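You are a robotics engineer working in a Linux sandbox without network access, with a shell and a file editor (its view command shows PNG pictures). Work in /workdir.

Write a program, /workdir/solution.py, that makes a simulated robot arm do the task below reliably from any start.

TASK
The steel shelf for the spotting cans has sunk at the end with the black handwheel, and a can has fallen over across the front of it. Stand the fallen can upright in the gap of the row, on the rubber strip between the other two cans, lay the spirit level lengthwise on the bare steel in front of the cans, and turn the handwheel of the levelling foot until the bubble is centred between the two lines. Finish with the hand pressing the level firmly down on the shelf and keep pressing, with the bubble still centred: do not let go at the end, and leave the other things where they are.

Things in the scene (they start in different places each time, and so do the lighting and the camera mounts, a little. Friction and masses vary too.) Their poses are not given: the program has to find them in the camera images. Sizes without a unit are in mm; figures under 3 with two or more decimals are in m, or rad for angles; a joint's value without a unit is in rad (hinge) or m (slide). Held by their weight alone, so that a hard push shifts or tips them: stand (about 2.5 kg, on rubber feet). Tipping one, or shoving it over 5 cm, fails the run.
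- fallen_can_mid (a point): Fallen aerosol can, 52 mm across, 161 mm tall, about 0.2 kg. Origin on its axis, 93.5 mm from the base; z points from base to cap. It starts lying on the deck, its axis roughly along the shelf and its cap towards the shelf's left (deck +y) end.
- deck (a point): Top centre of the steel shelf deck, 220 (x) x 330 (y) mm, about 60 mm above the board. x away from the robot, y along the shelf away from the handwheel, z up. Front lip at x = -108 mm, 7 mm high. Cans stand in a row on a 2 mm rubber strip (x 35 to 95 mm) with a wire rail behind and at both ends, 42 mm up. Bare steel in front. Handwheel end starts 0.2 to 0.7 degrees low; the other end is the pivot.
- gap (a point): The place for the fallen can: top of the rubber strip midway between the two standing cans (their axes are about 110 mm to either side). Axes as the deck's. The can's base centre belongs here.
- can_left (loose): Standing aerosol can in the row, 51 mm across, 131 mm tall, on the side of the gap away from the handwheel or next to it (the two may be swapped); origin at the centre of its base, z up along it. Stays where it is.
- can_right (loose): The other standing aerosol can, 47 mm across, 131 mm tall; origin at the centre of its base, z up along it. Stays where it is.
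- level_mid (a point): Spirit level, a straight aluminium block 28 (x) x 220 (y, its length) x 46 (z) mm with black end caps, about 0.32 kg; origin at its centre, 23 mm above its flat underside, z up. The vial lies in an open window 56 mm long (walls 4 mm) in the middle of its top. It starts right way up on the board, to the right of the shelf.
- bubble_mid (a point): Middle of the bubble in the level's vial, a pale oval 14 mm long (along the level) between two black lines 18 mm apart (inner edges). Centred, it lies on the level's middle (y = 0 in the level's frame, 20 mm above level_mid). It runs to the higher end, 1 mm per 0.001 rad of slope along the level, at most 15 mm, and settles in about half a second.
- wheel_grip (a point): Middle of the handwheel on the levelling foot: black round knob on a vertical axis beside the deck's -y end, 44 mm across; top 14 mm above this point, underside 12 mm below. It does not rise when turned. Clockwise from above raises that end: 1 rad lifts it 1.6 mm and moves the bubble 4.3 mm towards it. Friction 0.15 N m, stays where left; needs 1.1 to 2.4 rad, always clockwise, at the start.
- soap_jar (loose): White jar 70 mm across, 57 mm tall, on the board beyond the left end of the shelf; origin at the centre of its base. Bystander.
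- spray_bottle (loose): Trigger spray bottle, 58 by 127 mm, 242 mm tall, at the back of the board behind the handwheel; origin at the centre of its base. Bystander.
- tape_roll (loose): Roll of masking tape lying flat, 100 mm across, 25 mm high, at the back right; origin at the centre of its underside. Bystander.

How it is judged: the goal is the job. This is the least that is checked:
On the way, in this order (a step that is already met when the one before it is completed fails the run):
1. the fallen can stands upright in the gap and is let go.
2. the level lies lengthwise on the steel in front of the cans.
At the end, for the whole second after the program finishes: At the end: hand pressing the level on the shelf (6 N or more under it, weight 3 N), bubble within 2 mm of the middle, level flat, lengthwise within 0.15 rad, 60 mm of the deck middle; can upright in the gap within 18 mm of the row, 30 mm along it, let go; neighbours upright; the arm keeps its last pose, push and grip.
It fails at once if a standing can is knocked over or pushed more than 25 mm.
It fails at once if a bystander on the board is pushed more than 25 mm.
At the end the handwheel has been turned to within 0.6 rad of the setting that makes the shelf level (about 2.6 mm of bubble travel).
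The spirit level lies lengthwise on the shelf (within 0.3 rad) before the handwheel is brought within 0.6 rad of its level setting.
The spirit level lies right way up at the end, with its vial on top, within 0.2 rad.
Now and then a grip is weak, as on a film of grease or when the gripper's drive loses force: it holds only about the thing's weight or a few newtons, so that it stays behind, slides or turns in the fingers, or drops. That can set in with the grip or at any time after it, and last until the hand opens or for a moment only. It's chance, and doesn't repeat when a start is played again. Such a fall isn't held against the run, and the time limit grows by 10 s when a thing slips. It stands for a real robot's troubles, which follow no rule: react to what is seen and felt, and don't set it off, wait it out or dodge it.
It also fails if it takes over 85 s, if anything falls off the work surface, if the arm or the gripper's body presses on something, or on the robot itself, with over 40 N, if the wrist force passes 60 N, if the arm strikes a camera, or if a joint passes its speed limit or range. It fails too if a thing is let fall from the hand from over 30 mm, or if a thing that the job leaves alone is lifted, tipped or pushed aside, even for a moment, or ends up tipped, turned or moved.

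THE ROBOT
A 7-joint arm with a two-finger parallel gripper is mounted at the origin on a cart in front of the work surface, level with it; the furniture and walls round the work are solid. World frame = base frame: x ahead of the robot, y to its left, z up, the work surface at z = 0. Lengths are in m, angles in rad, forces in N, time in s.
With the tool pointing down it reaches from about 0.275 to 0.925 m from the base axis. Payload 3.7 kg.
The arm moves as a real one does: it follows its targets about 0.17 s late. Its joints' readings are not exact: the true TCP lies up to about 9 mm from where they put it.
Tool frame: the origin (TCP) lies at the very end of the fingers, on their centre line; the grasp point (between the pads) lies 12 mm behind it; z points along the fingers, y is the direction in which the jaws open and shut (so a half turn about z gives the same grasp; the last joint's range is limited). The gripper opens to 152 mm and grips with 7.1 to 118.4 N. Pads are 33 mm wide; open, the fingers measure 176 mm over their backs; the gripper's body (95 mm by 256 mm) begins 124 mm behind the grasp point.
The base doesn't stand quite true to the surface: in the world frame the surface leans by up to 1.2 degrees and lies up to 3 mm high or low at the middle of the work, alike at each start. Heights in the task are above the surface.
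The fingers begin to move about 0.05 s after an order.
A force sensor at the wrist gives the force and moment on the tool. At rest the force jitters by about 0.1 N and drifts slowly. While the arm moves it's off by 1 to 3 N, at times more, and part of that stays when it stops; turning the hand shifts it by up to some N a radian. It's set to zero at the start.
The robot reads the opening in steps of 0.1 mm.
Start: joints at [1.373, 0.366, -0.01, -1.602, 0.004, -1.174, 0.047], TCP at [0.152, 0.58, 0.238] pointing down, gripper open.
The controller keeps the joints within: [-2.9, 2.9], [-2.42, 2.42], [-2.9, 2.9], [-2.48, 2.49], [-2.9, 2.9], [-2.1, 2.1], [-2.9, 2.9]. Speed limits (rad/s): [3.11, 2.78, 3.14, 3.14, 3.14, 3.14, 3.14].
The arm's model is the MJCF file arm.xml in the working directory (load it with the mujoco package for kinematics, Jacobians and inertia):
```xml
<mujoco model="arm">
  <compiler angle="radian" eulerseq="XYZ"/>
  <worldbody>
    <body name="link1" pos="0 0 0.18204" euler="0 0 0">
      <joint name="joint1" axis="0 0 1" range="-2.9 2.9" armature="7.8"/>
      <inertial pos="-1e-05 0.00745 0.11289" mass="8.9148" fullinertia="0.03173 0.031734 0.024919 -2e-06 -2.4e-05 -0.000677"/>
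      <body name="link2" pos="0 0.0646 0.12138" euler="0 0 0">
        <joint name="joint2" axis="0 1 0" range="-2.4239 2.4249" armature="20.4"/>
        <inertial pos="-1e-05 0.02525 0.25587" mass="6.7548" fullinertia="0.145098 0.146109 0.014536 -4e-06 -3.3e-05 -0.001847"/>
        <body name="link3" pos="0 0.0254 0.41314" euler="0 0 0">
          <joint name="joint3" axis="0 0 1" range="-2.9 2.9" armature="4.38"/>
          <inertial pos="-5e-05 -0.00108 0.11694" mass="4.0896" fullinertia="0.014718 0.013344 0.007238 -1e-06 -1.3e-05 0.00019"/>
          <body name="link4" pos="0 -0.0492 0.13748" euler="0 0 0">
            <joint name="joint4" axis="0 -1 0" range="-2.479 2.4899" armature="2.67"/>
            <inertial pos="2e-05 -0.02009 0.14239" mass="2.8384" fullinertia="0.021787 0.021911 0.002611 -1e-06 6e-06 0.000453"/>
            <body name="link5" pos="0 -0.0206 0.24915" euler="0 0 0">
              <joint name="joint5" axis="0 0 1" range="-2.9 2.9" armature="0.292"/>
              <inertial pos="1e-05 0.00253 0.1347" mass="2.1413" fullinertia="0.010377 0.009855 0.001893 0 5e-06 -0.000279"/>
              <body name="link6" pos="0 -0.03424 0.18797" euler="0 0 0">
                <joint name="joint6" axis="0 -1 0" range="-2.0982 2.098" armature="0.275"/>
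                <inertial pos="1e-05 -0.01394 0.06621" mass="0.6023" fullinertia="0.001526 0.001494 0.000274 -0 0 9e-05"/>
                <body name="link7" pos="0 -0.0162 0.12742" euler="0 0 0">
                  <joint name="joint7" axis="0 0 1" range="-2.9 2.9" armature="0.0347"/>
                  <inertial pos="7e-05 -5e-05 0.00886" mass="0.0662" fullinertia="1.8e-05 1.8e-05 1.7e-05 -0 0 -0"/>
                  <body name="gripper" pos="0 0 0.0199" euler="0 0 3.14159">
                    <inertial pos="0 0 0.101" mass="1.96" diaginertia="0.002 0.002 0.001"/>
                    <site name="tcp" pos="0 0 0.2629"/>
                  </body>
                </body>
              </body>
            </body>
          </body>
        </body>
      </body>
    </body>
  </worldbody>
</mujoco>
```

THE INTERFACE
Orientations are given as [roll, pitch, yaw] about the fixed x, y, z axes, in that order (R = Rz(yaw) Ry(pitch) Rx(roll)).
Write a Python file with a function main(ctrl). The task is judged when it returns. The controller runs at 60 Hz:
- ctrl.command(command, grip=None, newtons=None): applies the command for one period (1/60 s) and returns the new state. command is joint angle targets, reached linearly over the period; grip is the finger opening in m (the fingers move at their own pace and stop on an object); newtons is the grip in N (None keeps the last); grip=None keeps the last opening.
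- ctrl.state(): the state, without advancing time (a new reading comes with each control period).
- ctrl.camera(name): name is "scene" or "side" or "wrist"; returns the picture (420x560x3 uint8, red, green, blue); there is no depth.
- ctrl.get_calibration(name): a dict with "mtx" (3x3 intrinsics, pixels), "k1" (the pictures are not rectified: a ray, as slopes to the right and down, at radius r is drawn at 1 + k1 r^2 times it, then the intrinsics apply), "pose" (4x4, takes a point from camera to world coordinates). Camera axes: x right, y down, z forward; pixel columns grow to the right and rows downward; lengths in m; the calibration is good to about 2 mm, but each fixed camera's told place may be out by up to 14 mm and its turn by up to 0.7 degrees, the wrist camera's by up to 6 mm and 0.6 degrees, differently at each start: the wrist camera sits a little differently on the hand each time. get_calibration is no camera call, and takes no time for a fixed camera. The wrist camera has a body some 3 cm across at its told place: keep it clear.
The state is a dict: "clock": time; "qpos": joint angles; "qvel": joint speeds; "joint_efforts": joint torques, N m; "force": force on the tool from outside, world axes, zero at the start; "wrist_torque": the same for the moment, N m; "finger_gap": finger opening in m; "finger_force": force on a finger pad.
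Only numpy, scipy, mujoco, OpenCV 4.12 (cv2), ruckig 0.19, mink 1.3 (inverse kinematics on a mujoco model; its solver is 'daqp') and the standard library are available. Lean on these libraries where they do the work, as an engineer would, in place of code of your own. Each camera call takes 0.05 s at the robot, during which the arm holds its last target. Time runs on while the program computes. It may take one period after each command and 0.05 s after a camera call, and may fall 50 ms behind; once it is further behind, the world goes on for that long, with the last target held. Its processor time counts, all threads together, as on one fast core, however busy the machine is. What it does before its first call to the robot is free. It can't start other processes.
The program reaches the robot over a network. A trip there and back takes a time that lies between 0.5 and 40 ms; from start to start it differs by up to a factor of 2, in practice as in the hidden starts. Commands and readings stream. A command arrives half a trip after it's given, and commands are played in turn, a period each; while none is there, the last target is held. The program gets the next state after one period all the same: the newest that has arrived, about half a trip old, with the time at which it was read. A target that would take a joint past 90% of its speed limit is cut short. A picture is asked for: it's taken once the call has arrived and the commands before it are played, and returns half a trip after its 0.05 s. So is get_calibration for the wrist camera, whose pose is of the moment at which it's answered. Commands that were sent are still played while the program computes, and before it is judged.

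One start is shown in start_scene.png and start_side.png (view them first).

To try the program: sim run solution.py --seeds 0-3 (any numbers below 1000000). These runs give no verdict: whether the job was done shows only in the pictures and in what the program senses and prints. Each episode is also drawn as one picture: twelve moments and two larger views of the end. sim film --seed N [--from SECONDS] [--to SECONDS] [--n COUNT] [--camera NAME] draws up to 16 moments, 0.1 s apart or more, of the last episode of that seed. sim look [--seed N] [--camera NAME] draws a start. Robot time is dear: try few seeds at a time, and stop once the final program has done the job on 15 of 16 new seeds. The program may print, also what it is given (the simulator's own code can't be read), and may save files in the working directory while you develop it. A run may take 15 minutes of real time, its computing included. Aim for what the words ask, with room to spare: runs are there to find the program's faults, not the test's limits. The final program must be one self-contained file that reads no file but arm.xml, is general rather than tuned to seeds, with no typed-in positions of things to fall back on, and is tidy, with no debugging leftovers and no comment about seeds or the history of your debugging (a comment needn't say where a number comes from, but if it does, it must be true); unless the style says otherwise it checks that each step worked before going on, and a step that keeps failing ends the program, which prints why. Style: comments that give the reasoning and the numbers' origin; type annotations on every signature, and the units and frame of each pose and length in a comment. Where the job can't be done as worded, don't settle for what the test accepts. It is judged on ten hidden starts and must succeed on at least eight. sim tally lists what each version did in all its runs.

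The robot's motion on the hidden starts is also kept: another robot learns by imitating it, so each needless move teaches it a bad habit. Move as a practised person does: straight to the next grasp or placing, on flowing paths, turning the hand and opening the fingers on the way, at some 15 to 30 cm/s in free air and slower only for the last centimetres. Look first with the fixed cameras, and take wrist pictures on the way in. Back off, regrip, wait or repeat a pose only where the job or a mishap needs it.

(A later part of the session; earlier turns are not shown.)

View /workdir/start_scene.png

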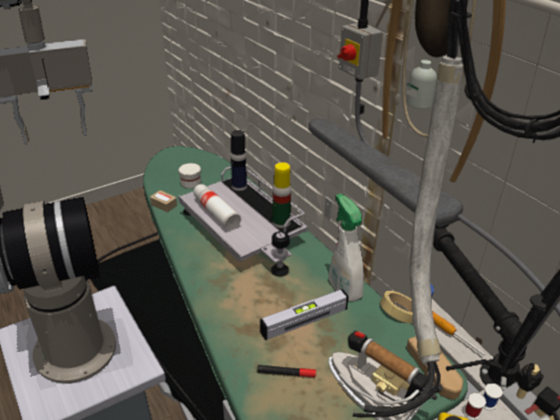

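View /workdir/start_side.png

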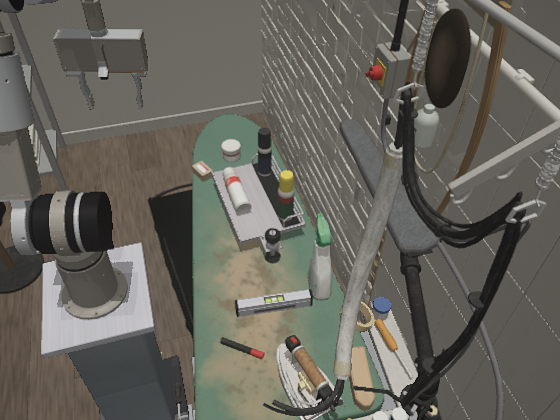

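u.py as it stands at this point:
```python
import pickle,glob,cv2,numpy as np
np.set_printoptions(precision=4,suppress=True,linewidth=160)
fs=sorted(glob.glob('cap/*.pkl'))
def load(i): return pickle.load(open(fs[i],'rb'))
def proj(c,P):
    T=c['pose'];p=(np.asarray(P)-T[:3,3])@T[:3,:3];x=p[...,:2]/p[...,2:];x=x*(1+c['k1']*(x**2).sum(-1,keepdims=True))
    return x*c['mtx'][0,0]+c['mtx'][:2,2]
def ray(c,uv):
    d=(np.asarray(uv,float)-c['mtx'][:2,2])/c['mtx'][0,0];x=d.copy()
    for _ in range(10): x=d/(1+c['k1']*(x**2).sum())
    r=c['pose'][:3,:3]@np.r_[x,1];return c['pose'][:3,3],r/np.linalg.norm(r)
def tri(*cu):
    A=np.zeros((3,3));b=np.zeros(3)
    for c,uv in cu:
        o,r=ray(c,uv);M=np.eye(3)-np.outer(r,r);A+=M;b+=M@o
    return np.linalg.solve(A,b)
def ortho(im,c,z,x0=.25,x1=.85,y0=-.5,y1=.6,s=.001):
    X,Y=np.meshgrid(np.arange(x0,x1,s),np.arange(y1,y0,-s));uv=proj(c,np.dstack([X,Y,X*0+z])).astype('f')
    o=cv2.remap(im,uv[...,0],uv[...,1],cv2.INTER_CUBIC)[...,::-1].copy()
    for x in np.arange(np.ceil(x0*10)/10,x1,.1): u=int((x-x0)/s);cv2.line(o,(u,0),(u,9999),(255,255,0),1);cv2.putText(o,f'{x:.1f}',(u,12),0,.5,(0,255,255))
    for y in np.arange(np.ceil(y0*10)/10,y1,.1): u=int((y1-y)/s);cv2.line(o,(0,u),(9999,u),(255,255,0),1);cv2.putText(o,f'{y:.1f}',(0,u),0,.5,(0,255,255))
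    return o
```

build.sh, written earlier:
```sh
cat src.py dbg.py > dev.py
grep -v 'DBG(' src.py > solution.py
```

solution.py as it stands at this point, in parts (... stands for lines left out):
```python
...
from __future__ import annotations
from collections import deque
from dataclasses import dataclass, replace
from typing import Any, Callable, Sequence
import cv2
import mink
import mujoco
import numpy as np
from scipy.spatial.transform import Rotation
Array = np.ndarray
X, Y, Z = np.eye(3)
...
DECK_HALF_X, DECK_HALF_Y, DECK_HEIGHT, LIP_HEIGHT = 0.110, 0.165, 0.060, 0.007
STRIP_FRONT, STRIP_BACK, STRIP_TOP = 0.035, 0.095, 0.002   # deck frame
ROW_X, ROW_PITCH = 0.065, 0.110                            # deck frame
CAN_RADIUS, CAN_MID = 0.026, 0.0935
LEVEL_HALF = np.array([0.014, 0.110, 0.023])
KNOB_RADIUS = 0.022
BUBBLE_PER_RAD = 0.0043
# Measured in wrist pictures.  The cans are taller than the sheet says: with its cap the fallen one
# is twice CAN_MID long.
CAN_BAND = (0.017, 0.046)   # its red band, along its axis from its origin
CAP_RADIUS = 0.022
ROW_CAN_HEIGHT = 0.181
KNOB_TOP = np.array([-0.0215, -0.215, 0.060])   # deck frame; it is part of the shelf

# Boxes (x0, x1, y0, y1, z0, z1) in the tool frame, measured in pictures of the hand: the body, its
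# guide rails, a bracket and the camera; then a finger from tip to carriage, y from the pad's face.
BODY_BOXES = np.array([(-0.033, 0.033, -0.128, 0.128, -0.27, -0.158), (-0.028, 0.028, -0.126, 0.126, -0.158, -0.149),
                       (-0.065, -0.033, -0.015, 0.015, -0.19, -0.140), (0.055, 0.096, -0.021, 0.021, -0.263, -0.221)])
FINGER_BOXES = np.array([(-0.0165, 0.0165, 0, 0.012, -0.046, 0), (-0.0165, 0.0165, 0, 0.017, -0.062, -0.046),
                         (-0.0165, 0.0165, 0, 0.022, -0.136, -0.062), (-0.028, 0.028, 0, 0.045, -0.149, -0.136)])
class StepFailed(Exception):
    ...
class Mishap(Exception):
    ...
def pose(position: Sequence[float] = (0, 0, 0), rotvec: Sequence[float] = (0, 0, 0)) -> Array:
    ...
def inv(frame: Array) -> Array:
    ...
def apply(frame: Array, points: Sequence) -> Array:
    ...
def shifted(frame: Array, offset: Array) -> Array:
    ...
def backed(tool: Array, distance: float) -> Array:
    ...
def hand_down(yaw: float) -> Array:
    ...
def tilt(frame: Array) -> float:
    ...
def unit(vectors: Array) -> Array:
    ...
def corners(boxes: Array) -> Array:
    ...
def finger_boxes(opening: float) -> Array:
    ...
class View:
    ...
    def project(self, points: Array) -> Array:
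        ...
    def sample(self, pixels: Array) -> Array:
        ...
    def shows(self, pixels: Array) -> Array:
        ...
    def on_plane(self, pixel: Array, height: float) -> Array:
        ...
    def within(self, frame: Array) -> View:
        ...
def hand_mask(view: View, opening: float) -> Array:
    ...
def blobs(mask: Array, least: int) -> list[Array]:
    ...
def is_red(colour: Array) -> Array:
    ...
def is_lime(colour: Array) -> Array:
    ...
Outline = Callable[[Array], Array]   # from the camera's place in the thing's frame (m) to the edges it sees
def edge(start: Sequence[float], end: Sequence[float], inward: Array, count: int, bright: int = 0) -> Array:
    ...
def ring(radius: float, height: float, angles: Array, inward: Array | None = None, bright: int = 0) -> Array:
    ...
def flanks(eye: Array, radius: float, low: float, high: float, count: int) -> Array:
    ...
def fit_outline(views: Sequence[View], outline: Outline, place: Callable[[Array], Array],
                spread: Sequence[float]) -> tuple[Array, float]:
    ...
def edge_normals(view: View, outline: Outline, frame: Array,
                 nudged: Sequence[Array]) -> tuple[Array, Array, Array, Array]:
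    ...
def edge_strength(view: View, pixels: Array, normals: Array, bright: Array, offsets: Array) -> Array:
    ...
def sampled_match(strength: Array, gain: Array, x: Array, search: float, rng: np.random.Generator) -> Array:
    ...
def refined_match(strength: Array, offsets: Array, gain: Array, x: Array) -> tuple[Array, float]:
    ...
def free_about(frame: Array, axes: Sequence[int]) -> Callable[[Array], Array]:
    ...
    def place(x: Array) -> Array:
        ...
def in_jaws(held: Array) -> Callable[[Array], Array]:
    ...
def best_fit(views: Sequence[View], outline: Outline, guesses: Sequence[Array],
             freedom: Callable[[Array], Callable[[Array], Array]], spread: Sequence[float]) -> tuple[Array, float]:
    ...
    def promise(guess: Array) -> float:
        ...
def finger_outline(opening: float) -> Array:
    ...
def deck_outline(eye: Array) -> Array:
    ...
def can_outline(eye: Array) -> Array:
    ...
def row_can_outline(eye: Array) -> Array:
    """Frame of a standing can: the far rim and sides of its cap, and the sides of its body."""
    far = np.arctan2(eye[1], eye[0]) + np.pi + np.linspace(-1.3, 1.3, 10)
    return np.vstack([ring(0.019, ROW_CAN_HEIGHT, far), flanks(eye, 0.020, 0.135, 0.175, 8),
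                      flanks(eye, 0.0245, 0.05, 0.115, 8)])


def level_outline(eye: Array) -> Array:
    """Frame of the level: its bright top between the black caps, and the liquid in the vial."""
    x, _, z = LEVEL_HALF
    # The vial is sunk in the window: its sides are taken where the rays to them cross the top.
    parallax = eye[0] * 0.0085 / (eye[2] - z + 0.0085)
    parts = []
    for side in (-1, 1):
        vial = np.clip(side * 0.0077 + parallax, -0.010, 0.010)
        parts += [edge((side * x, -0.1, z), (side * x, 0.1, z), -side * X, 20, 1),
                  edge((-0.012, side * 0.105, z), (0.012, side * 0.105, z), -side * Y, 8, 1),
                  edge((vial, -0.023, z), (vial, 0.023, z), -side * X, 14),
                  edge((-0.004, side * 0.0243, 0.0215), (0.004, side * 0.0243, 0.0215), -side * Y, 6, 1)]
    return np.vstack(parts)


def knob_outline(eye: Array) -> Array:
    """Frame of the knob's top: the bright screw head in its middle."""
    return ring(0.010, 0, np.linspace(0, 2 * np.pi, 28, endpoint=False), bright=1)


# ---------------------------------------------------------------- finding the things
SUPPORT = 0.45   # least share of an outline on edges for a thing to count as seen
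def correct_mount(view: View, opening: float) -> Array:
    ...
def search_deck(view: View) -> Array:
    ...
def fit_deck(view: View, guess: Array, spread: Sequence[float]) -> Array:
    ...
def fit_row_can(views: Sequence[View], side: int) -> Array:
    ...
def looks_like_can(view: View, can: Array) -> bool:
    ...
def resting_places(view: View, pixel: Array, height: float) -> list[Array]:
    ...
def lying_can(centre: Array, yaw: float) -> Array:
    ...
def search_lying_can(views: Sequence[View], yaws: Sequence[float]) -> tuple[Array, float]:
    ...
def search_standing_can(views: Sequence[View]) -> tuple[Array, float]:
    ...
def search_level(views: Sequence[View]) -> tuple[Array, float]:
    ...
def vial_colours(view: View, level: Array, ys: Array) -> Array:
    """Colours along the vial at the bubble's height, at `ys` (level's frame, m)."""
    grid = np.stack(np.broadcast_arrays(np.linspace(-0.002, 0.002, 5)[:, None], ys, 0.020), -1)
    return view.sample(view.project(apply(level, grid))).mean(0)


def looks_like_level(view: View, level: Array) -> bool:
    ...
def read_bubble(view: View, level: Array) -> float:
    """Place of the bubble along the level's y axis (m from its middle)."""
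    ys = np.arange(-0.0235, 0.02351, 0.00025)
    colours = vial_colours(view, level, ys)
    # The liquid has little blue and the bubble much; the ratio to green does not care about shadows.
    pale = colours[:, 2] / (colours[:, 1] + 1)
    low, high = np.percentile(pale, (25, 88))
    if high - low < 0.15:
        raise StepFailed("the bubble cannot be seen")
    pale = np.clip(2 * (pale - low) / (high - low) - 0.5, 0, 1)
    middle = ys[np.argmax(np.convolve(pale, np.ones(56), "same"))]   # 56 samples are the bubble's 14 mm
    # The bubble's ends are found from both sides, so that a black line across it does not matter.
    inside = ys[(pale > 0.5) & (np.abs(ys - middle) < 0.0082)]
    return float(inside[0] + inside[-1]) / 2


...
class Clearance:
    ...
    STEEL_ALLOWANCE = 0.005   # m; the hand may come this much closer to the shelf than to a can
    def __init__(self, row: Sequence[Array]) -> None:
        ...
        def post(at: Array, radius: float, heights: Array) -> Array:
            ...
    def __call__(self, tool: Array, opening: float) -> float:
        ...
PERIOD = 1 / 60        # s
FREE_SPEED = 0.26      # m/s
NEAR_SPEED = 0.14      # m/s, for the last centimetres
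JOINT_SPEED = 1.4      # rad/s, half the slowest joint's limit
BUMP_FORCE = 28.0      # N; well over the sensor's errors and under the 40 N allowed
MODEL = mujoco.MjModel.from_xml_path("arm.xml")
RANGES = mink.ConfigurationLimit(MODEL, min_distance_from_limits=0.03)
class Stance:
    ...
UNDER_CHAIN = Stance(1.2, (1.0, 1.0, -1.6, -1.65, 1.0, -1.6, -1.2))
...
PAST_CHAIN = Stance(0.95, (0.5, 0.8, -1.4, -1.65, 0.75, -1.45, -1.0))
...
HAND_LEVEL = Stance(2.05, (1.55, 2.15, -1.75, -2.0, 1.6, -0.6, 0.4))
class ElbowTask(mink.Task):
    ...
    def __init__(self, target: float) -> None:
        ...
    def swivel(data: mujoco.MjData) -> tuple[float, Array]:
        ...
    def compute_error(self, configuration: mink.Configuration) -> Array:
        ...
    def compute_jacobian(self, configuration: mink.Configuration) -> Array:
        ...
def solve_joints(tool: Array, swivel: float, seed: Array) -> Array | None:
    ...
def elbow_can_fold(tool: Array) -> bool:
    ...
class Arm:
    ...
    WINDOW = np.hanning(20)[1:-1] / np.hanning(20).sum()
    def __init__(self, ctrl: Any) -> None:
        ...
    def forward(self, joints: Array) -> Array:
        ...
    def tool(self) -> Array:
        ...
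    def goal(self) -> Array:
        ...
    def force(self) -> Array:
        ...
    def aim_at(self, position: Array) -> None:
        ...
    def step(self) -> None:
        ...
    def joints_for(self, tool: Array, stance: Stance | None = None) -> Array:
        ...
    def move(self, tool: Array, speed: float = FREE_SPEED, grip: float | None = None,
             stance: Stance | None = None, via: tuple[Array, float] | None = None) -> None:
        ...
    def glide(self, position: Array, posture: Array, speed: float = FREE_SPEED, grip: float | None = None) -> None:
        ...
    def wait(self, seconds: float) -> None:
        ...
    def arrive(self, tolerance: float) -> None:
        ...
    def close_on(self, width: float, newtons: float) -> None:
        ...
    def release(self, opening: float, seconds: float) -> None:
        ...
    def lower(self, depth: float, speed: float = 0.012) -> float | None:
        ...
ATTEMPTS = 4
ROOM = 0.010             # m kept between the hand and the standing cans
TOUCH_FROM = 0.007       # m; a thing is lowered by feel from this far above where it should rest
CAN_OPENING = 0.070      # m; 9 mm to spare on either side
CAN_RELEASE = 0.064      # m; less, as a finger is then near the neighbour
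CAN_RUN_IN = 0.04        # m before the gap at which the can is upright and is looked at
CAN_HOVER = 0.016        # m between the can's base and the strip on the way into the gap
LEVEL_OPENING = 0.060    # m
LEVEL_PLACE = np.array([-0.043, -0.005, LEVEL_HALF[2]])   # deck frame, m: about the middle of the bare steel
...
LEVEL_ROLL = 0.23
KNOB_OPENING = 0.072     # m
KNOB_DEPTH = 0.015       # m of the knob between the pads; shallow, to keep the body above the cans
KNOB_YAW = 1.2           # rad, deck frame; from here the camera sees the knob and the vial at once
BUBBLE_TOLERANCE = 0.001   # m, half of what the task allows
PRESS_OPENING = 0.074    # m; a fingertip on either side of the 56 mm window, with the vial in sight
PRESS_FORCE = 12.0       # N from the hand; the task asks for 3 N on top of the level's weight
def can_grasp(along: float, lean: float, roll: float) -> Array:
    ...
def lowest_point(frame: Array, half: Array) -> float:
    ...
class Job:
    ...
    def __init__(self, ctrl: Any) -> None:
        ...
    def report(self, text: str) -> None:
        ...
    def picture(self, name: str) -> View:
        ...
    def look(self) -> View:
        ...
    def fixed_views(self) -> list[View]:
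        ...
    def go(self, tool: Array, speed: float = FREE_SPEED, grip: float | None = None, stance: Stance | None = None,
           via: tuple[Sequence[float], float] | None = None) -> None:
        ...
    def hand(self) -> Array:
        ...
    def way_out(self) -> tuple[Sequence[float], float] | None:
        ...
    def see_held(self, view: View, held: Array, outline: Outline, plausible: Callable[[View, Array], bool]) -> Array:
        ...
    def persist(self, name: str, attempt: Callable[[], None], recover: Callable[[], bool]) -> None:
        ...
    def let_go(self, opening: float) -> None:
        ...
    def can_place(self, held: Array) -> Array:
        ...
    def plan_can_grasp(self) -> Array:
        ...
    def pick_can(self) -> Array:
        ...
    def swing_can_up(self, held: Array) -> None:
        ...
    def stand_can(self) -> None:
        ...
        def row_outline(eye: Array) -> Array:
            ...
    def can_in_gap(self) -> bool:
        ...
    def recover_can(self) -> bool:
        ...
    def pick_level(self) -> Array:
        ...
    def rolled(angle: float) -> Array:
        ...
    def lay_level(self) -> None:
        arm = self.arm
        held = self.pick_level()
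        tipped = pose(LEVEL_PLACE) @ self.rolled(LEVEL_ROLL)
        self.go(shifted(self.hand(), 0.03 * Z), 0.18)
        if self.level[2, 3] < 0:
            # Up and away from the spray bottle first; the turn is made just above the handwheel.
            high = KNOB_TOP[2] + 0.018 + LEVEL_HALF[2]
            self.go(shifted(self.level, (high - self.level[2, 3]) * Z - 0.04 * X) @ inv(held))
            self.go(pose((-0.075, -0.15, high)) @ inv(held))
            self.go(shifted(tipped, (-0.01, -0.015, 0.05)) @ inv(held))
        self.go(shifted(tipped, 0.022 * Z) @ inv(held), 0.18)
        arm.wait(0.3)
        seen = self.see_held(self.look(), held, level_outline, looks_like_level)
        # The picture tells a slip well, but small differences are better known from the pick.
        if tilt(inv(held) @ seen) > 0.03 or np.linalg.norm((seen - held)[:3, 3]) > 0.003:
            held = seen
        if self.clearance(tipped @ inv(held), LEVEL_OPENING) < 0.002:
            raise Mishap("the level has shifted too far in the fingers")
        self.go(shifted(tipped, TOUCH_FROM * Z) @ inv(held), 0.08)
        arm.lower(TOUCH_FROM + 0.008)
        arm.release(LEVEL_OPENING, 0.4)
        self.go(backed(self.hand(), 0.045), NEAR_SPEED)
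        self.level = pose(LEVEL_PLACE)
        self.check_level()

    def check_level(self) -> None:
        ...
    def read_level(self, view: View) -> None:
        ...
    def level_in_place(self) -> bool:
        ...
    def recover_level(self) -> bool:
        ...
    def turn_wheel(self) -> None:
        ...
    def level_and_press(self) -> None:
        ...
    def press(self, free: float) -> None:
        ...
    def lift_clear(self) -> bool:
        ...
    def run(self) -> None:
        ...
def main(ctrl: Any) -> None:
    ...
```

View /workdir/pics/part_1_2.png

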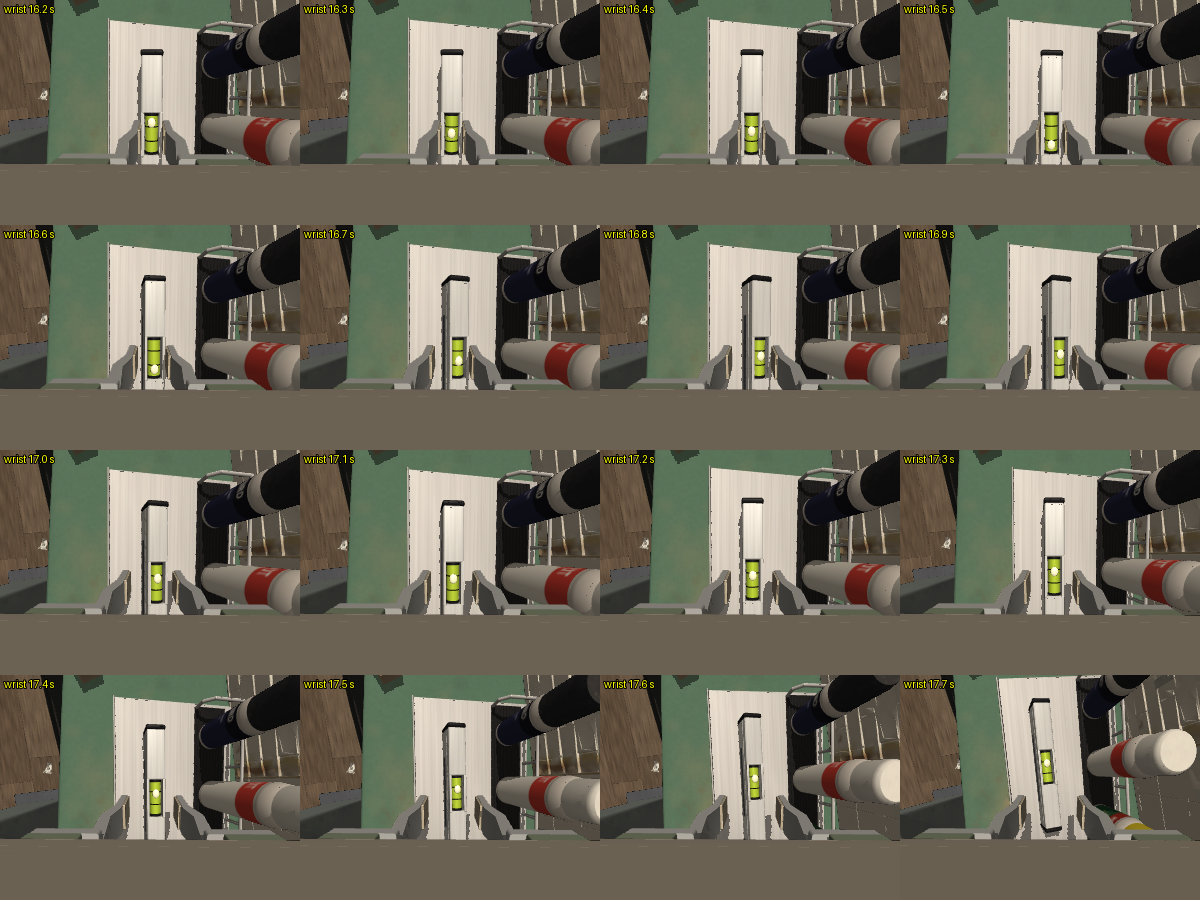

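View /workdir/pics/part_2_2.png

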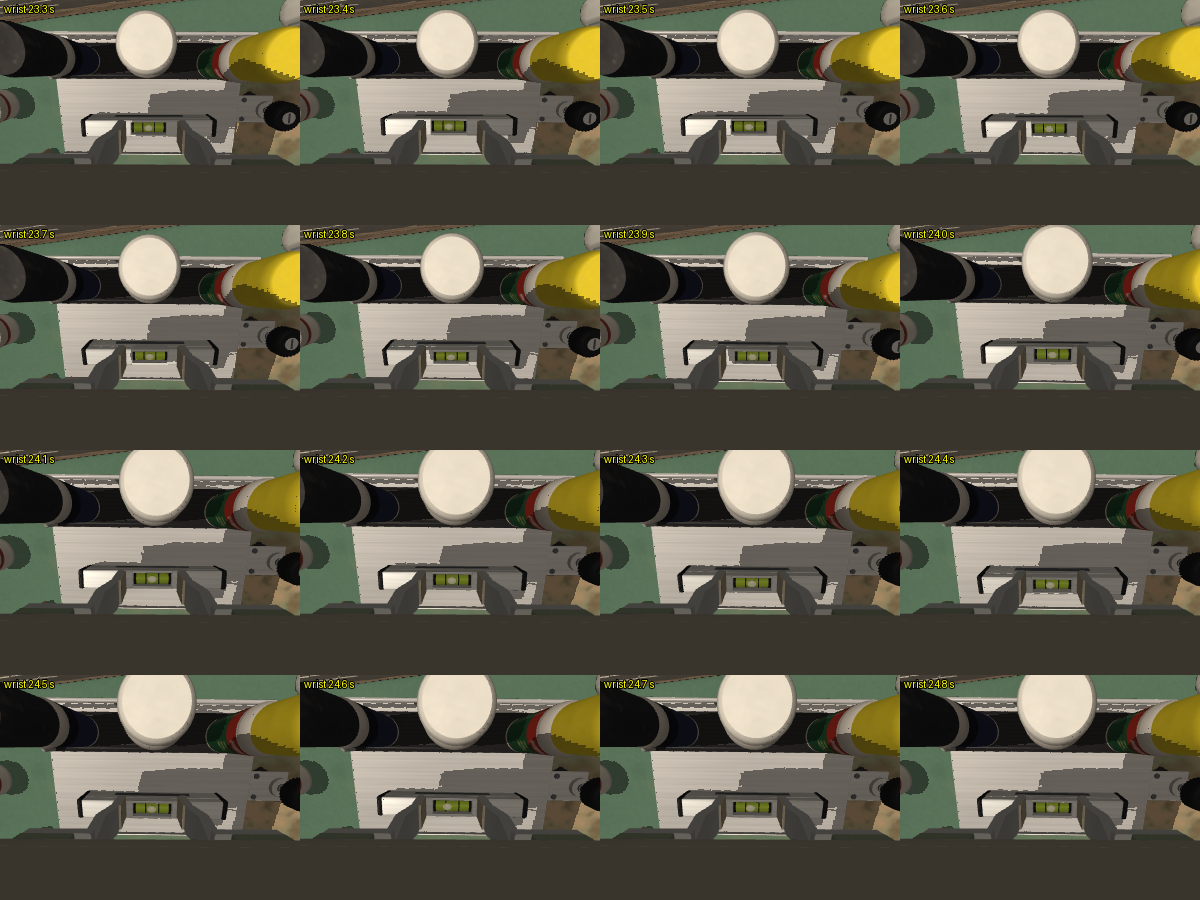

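```bash
cd /workdir; sed -i 's/^CAN_BAND = (0.017, 0.046)/CAN_BAND = (0.0103, 0.0393)/' src.py; cat > exr.py <<'E'
def burst(j,n=7):
    xs=[]
    for _ in range(n):
        v=j.look();l,s=fit_outline([v],level_outline,free_about(pose(LEVEL_PLACE),(0,1,2,5)),(.004,.005,.002,.02));xs.append((l[0,3]*1e3,l[2,3]*1e3,read_bubble(v,l)*1e3))
    print(np.array(xs).T.round(1))
def _main(ctrl):
    j=Job(ctrl);j.stand_can();arm=j.arm
    rel=arm.release
    def slow(o,s):
        DBG('before',arm.force(),arm.state['wrist_torque'])
        arm.holding=None
        for g in np.linspace(arm.state['finger_gap'],.05,60): arm.grip=g;arm.step()
        arm.wait(.3);burst(j);rel(o,.1);burst(j)
    arm.release=slow
    j.lay_level();burst(j)
E
cat src.py dbg.py exr.py > ex6.py; sim run ex6.py --seeds 2 | tail -32
```

```text
      0.2  . deck [0.5449 0.1649 0.0648] [ 0.0143 -0.0025 -0.1174] 0.9583
      0.2  . deck [0.525  0.1625 0.0658] [ 0.0121 -0.0061 -0.122 ] 0.9583
      0.3  . start [array([0.0644, 0.1048, 0.002 ]), array([ 0.0594, -0.1118,  0.002 ])] [-0.069   0.0177  0.026 ] 0.9375 [ 0.0277 -0.3485 -0.037 ] 1.0
      0.3  . plan [0.005 0.09  0.   ] 0.0136
      3.0  . deck [ 0.0059 -0.0071  0.0022] [0.0005 0.0045 0.0037] 1.0
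      3.0  . deck world [0.54   0.1559 0.0674] [ 0.0151  0.002  -0.1137]
      3.0  . can [-0.0669  0.0189  0.026 ] 0.9688
      3.0  . plan [-0.01  0.17  0.  ] 0.0116
      4.4  . closed 0.0513 49.9962 [ 0.2907  0.2992 -0.1274]
      6.5  . row [-0.0055  0.0033 -0.006 ] 0.7143
      6.5  . held [ 0.0027  0.     -0.0013] 0.0023 0.9833 True
      7.8  . touch after 0.0106 0.1478
      8.2  . stood [ 0.066  -0.007   0.0963] 0.0107 0.987
     10.9  . level [ 0.0258 -0.3582 -0.0349] 1.0 0.0
     12.2  . closed 0.0278 59.8818 [-0.5762 -0.8032  2.092 ]
     14.8  . held [-0.     -0.0018  0.0012] 0.0397 0.875 True
     15.6  . touch after 0.0062 0.0956
     15.6  . before [-0.6997  0.2     0.7747] [-0.822   0.7134 -0.0408]
    [[-55.1 -55.1 -54.3 -52.  -49.7 -48.2 -48. ]
     [ 21.2  21.5  21.1  20.3  20.5  20.5  20.5]
     [  7.3   7.6   7.6   7.5   7.3   7.3   7.4]]
    [[-55.1 -54.4 -52.7 -50.2 -48.6 -48.1 -48.7]
     [ 21.6  21.4  21.1  20.6  20.6  20.7  20.7]
     [  7.6   7.8   7.8   7.4   7.4   7.4   7.5]]
     19.6  . on deck [-0.0474 -0.0065  0.0257] -0.0019 0.8961 bubble 0.008
     19.6  . knob [-0.0222 -0.2187  0.06  ] 1.0
    [[-49.2 -52.7 -53.5 -53.6 -51.9 -48.2 -46.8]
     [ 25.2  19.8  20.   18.7  19.3  25.4  25.9]
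     [  7.9   7.    7.1   7.1   6.9   7.9   7.8]]
    logs/1799224165.83.pkl
seed 2 drawn, picture: /workdir/pics/film_25_2.png
1 run
```

```bash
cd /workdir; sh build.sh; cat > t5.py <<'E'
import pickle,glob,sys
import solution as S
from solution import *
from u import load
np.set_printoptions(precision=2,suppress=True,linewidth=170)
cal=load(0)['wrist'][1];TOLD=np.array([[.0013,-.9776,-.2104,.0755],[1,.0013,.0004,-.0013],[-.0001,-.2104,.9776,-.2422],[0,0,0,1]])
u_,_,v_=np.linalg.svd(TOLD[:3,:3]);TOLD[:3,:3]=u_@v_
def views(f):
    P,L=pickle.load(open(f,'rb'));V=lambda im,M:View(im.astype('f'),cal['mtx'],cal['k1'],M)
    M=correct_mount(V(P[0][1],TOLD),P[0][2]['finger_gap'])
    return [(replace(V(im,M),hidden=hand_mask(V(im,M),st['finger_gap'])),st) for n,im,st in P[3:] if n=='wrist']
def res(v,T,sl):
    out=[]
    for a,b in sl:
        px,n,br,g=edge_normals(v,lambda e:S.level_outline(e)[a:b],T,[T])
        if len(px)<2: out.append(np.nan);continue
        off=np.arange(-3,3.1,.5);s=edge_strength(v,px,n,br,off).mean(0);k=1+s[1:-1].argmax();out.append(off[k]+.25*(s[k-1]-s[k+1])/(s[k-1]-2*s[k]+s[k+1]))
    return np.array(out)
sl=[(0,20),(48,68),(20,28),(68,76),(28,42),(76,90),(42,48),(90,96)]
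if __name__=='__main__':
  ims=[]
  for f in sorted(glob.glob('logs/*'))[1:4]:
    V=views(f);g=pose(-.001*Z,.17*X)@hand_down(np.pi/2)
    for name,v,T,ax,sp in [('hover',V[3][0],inv(backed(g,.13)),(0,1,2,5),(.01,.01,.004,.03)),('hand',V[4][0],inv(g),(0,1,2),(.003,.003,.003)),('press',V[-1][0],inv(pose(.023*Z)@hand_down(0)),(0,1,2,5),(.005,.005,.003,.02))]:
        L,s=fit_outline([v],level_outline,free_about(T,ax),sp);print(name,(inv(T)@L)[:3,3]*1e3,res(v,L,sl))
        A,B=np.meshgrid(np.arange(-.12,.12,.00015),np.arange(-.02,.02,.00015));w=v.sample(v.project(apply(L,np.dstack([B,A,A*0+.023]))))[...,::-1].astype('u1').copy()
        for y in (-.11,-.105,-.028,-.0243,-.0095,0,.0095,.0243,.028,.105,.11): w[::6,int((y+.12)/.00015)]=(255,0,255)
        for x in (-.014,.014,0): w[int((x+.02)/.00015),::6]=(255,0,255)
        ims.append(w)
  cv2.imwrite('a.png',np.vstack(ims[:6]))
E
python t5.py
```

View /workdir/a.png

```text
hover [17.57 -0.66  0.46] [ 0.2   0.04   nan  0.08 -0.48 -0.83 -0.82 -0.62]
hand [-0.05 -1.83 -0.27] [ 0.89  1.13   nan  0.37 -0.81 -0.4  -0.23 -0.98]
press [ 3.16 -0.94 -1.56] [ 0.35 -0.33  0.48  0.47 -0.52  0.31 -0.8  -1.09]
hover [13.93 -0.57  2.33] [-0.04  0.01   nan  0.09 -0.22 -0.8  -0.94 -1.15]
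hand [-0.18 -1.44 -0.2 ] [ 1.71  1.83   nan  0.25 -0.43 -0.63 -0.62 -1.02]
press [-0.2  -0.91 -1.36] [ 1.62 -0.02  0.26  0.63  0.09  0.16 -1.04 -1.05]
hover [16.83 -1.3  -0.46] [ 0.07 -0.12   nan  0.17 -0.44 -0.33 -0.41 -1.4 ]
hand [-0.13 -1.28 -1.66] [ 0.9   1.23   nan  0.22 -0.68 -0.63 -0.5  -0.75]
press [ 0.22 -0.43 -1.31] [ 1.08  0.15  0.41  0.39 -0.16  0.07 -1.07 -1.2 ]
```

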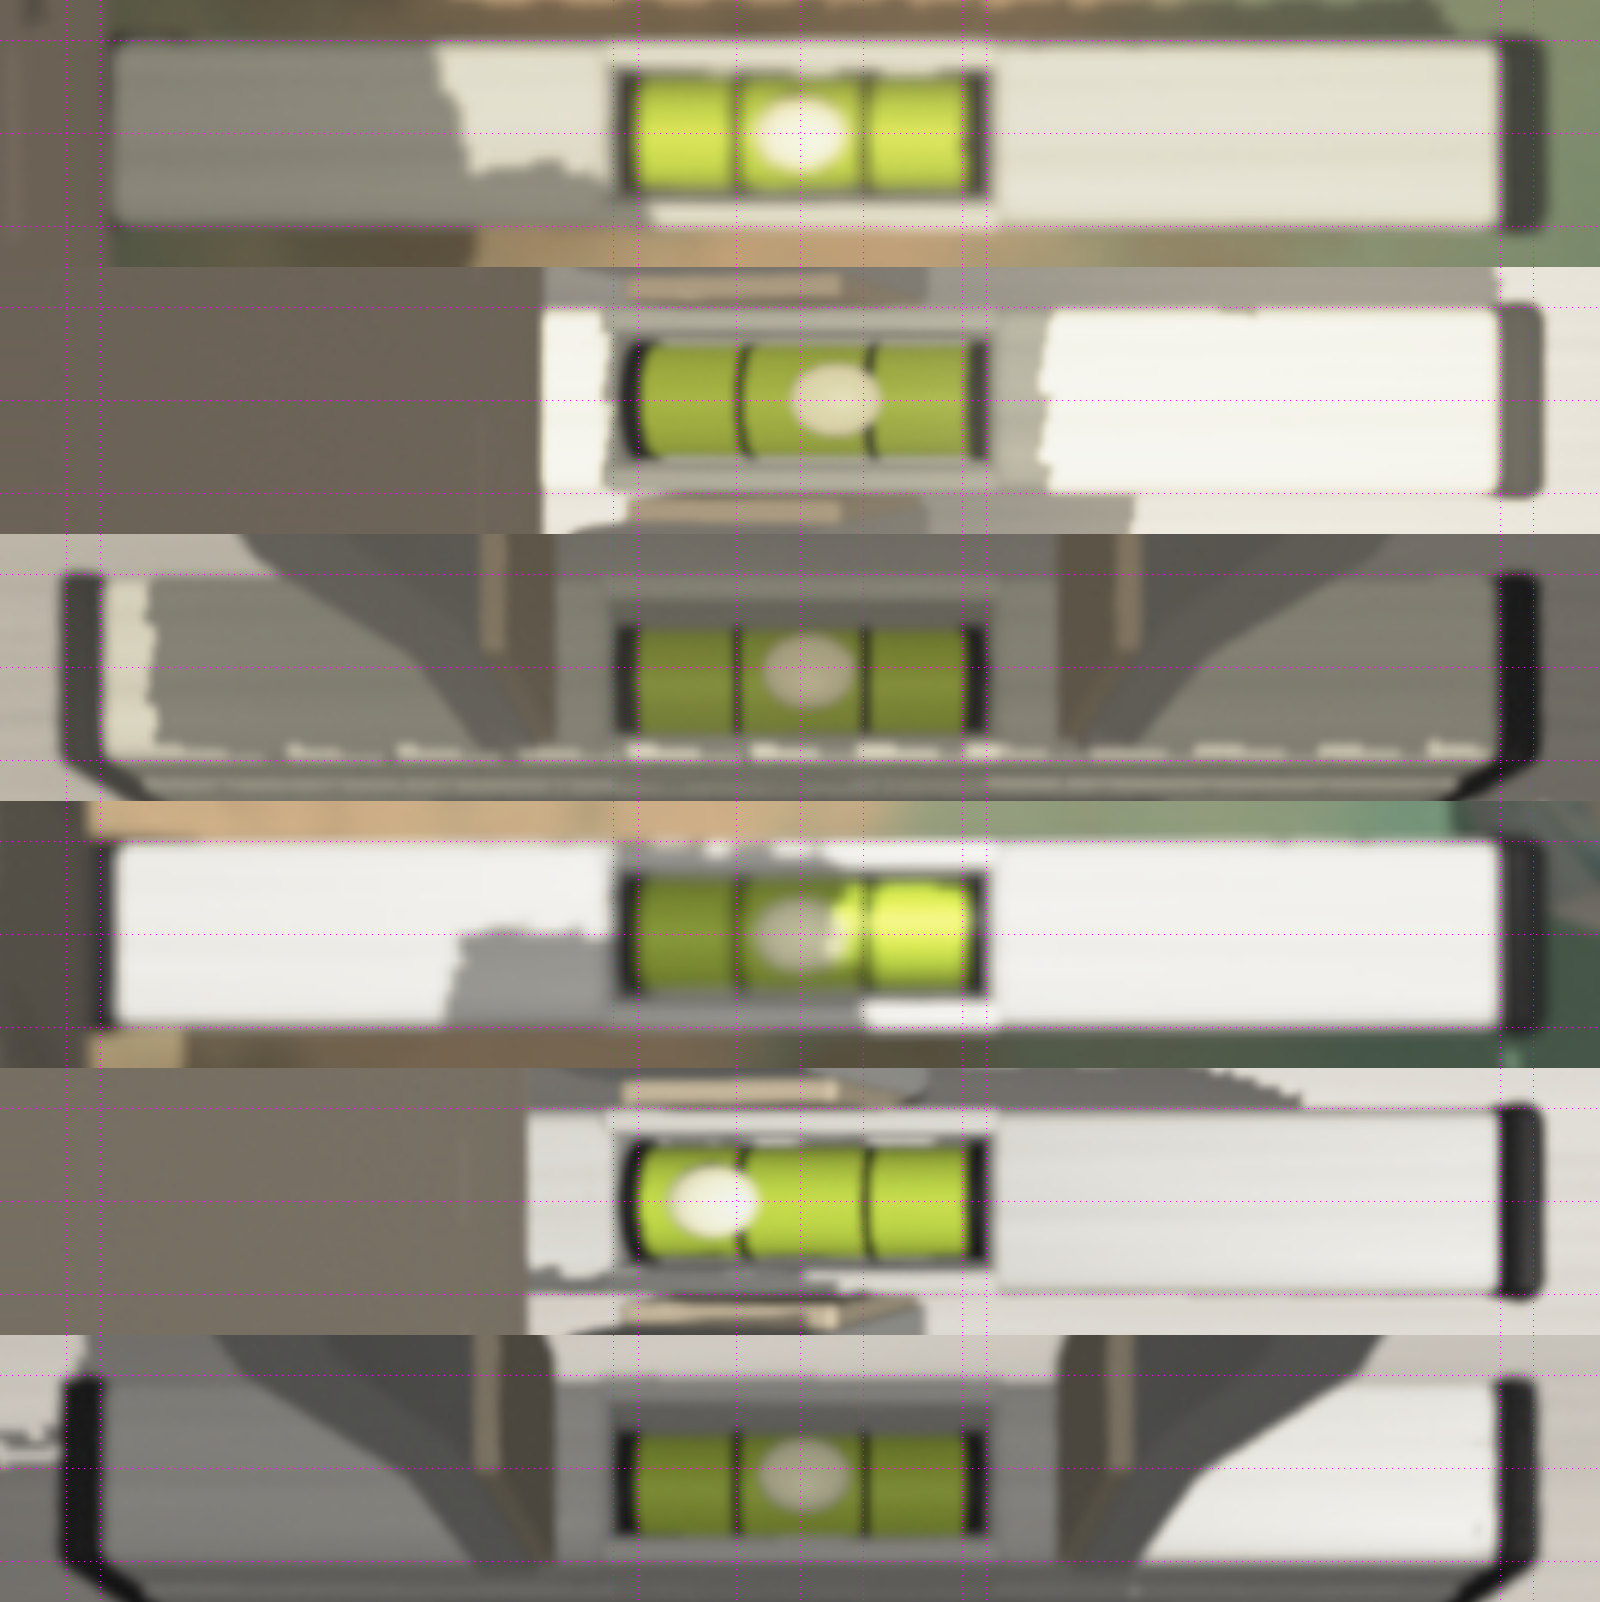

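```bash
cd /workdir; python - <<'E'
s=open('src.py').read()
a=s.index('def level_outline');b=s.index('def knob_outline')
s=s[:a]+'''def vial_outline(eye: Array) -> Array:
    """Frame of the level: the liquid in the vial."""
    top = LEVEL_HALF[2]
    # The vial's axis is 9 mm down in the window: its sides are taken where the rays to them cross the top.
    parallax = eye[0] * 0.009 / (eye[2] - top + 0.009)
    parts = []
    for side in (-1, 1):
        x = np.clip(side * 0.0082 + parallax, -0.010, 0.010)
        parts += [edge((x, -0.023, top), (x, 0.023, top), -side * X, 14),
                  edge((-0.003, side * 0.0249, VIAL_TOP), (0.003, side * 0.0249, VIAL_TOP), -side * Y, 6, 1)]
    return np.vstack(parts)


def level_outline(eye: Array) -> Array:
    """Frame of the level: its bright, slightly bevelled top between the black caps, and the vial."""
    x, y, z = LEVEL_HALF - (0.0005, 0.0053, 0)
    parts = [vial_outline(eye)]
    for side in (-1, 1):
        parts += [edge((side * x, -0.1, z), (side * x, 0.1, z), -side * X, 20, 1),
                  edge((-0.012, side * y, z), (0.012, side * y, z), -side * Y, 8, 1)]
    return np.vstack(parts)


'''+s[b:]
s=s.replace("ROW_CAN_HEIGHT = 0.181\n","ROW_CAN_HEIGHT = 0.181\nVIAL_TOP = 0.0215   # level's frame\n")
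s=s.replace('''at the bubble's height, at `ys`''','''at its top, at `ys`''').replace("ys, 0.020), -1)","ys, VIAL_TOP), -1)")
s=s.replace('''    ys = np.arange(-0.0235, 0.02351, 0.00025)
''','''    # Measured from the vial itself, so that an error in the level's height does not enter by parallax.
    level, _ = fit_outline([view], vial_outline, free_about(level, (0, 1)), (0.001, 0.001))
    ys = np.arange(-0.0235, 0.02351, 0.00025)
''')
s=s.replace("tilt(inv(held) @ seen) > 0.03 or np.linalg.norm((seen - held)[:3, 3]) > 0.003","tilt(inv(held) @ seen) > 0.045 or np.linalg.norm((seen - held)[:3, 3]) > 0.004")
open('src.py','w').write(s)
s=open('exr.py').read()
s=s.replace("np.linspace(arm.state['finger_gap'],.05,60): arm.grip=g;arm.step()","np.r_[np.linspace(.0275,.035,70),np.linspace(.035,.05,35)]:\n            arm.grip=g;arm.step();G.append(arm.state['finger_gap'])\n        print(np.array(G[::5])*1e3)").replace("def burst","G=[]\ndef burst")
open('exr.py','w').write(s)
E
sh build.sh; sed -i 's/^sl=.*/sl=[(40,60),(68,88),(60,68),(88,96),(0,14),(20,34),(14,20),(34,40)]/' t5.py; python t5.py
cat src.py dbg.py exr.py > ex6.py; sim run ex6.py --seeds 2 | tail -22;  sim film --seed 2 --from 15.8 --to 17.3 --n 16 --camera wrist
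```

```text
hover [17.57 -0.77  1.73] [-0.28 -0.35   nan  0.04  0.02 -0.3   0.07 -0.03]
hand [-0.16 -1.55 -0.94] [ 0.13  0.14   nan -0.02  0.16  0.21 -0.27  0.43]
press [ 3.6  -0.84 -1.07] [-0.57 -0.63  0.2   0.49 -0.44  0.8  -0.08 -0.07]
hover [14.06 -0.25  2.12] [-0.66 -0.37   nan  0.06  0.25 -0.22 -0.63 -0.3 ]
hand [-0.14 -1.25 -0.65] [ 0.84  1.09   nan -0.05  0.3   0.1  -0.21  0.12]
press [ 0.24 -0.98 -1.27] [ 0.45 -0.13 -0.01  0.19  0.05  0.68 -0.11 -0.34]
hover [16.8  -1.04 -0.27] [-0.39 -0.63   nan  0.19  0.1   0.1   0.01 -0.45]
hand [-0.22 -1.22 -1.54] [ 0.32  0.33   nan  0.03  0.19 -0.04  0.2   0.31]
press [ 0.56 -0.4  -0.94] [ 0.22 -0.1   0.18  0.22  0.05  0.21 -0.32 -0.23]
      7.8  . touch after 0.0106 0.1482
      8.1  . stood [ 0.0654 -0.0065  0.0964] 0.0183 0.961
     10.9  . level [ 0.0262 -0.3581 -0.0348] 1.0 0.0
     12.2  . closed 0.0278 59.8745 [-0.8494  0.082   2.5107]
     14.8  . held [-0.     -0.0016 -0.0009] 0.0018 0.9219 True
     15.9  . touch after 0.0112 0.092
     15.9  . before [-0.3312  0.7623  0.6751] [-0.6084  0.6114 -0.0072]
    [27.783 27.783 28.077 28.518 29.106 29.547 30.135 30.723 31.164 31.752 32.34  32.781 33.369 33.957 34.545 35.133 36.897 39.102 41.307 43.512 45.717]
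    [[-50.6 -50.3 -50.5 -50.6 -50.3 -50.5 -50.5]
     [ 19.8  19.4  19.8  19.8  19.6  19.6  19.7]
     [  7.5   7.4   7.5   7.5   7.5   7.5   7.5]]
    [[-50.5 -50.4 -50.5 -50.5 -50.4 -50.5 -50.5]
     [ 19.7  19.8  19.8  19.6  19.6  19.8  19.6]
     [  7.6   7.5   7.5   7.5   7.5   7.5   7.5]]
     20.6  . on deck [-0.0492 -0.0065  0.0184] -0.0077 1.0 bubble 0.0069
     20.6  . knob [-0.0224 -0.2185  0.06  ] 1.0
    [[-49.1 -49.1 -49.1 -49.1 -49.1 -49.2 -49.1]
     [ 18.   18.4  18.7  18.7  18.7  18.5  18.5]
     [  7.1   7.1   7.4   7.4   7.4   7.1   7.3]]
    logs/1799224285.76.pkl
seed 2 drawn, picture: /workdir/pics/film_26_2.png
1 run
picture: /workdir/pics/part_3_2.png
```

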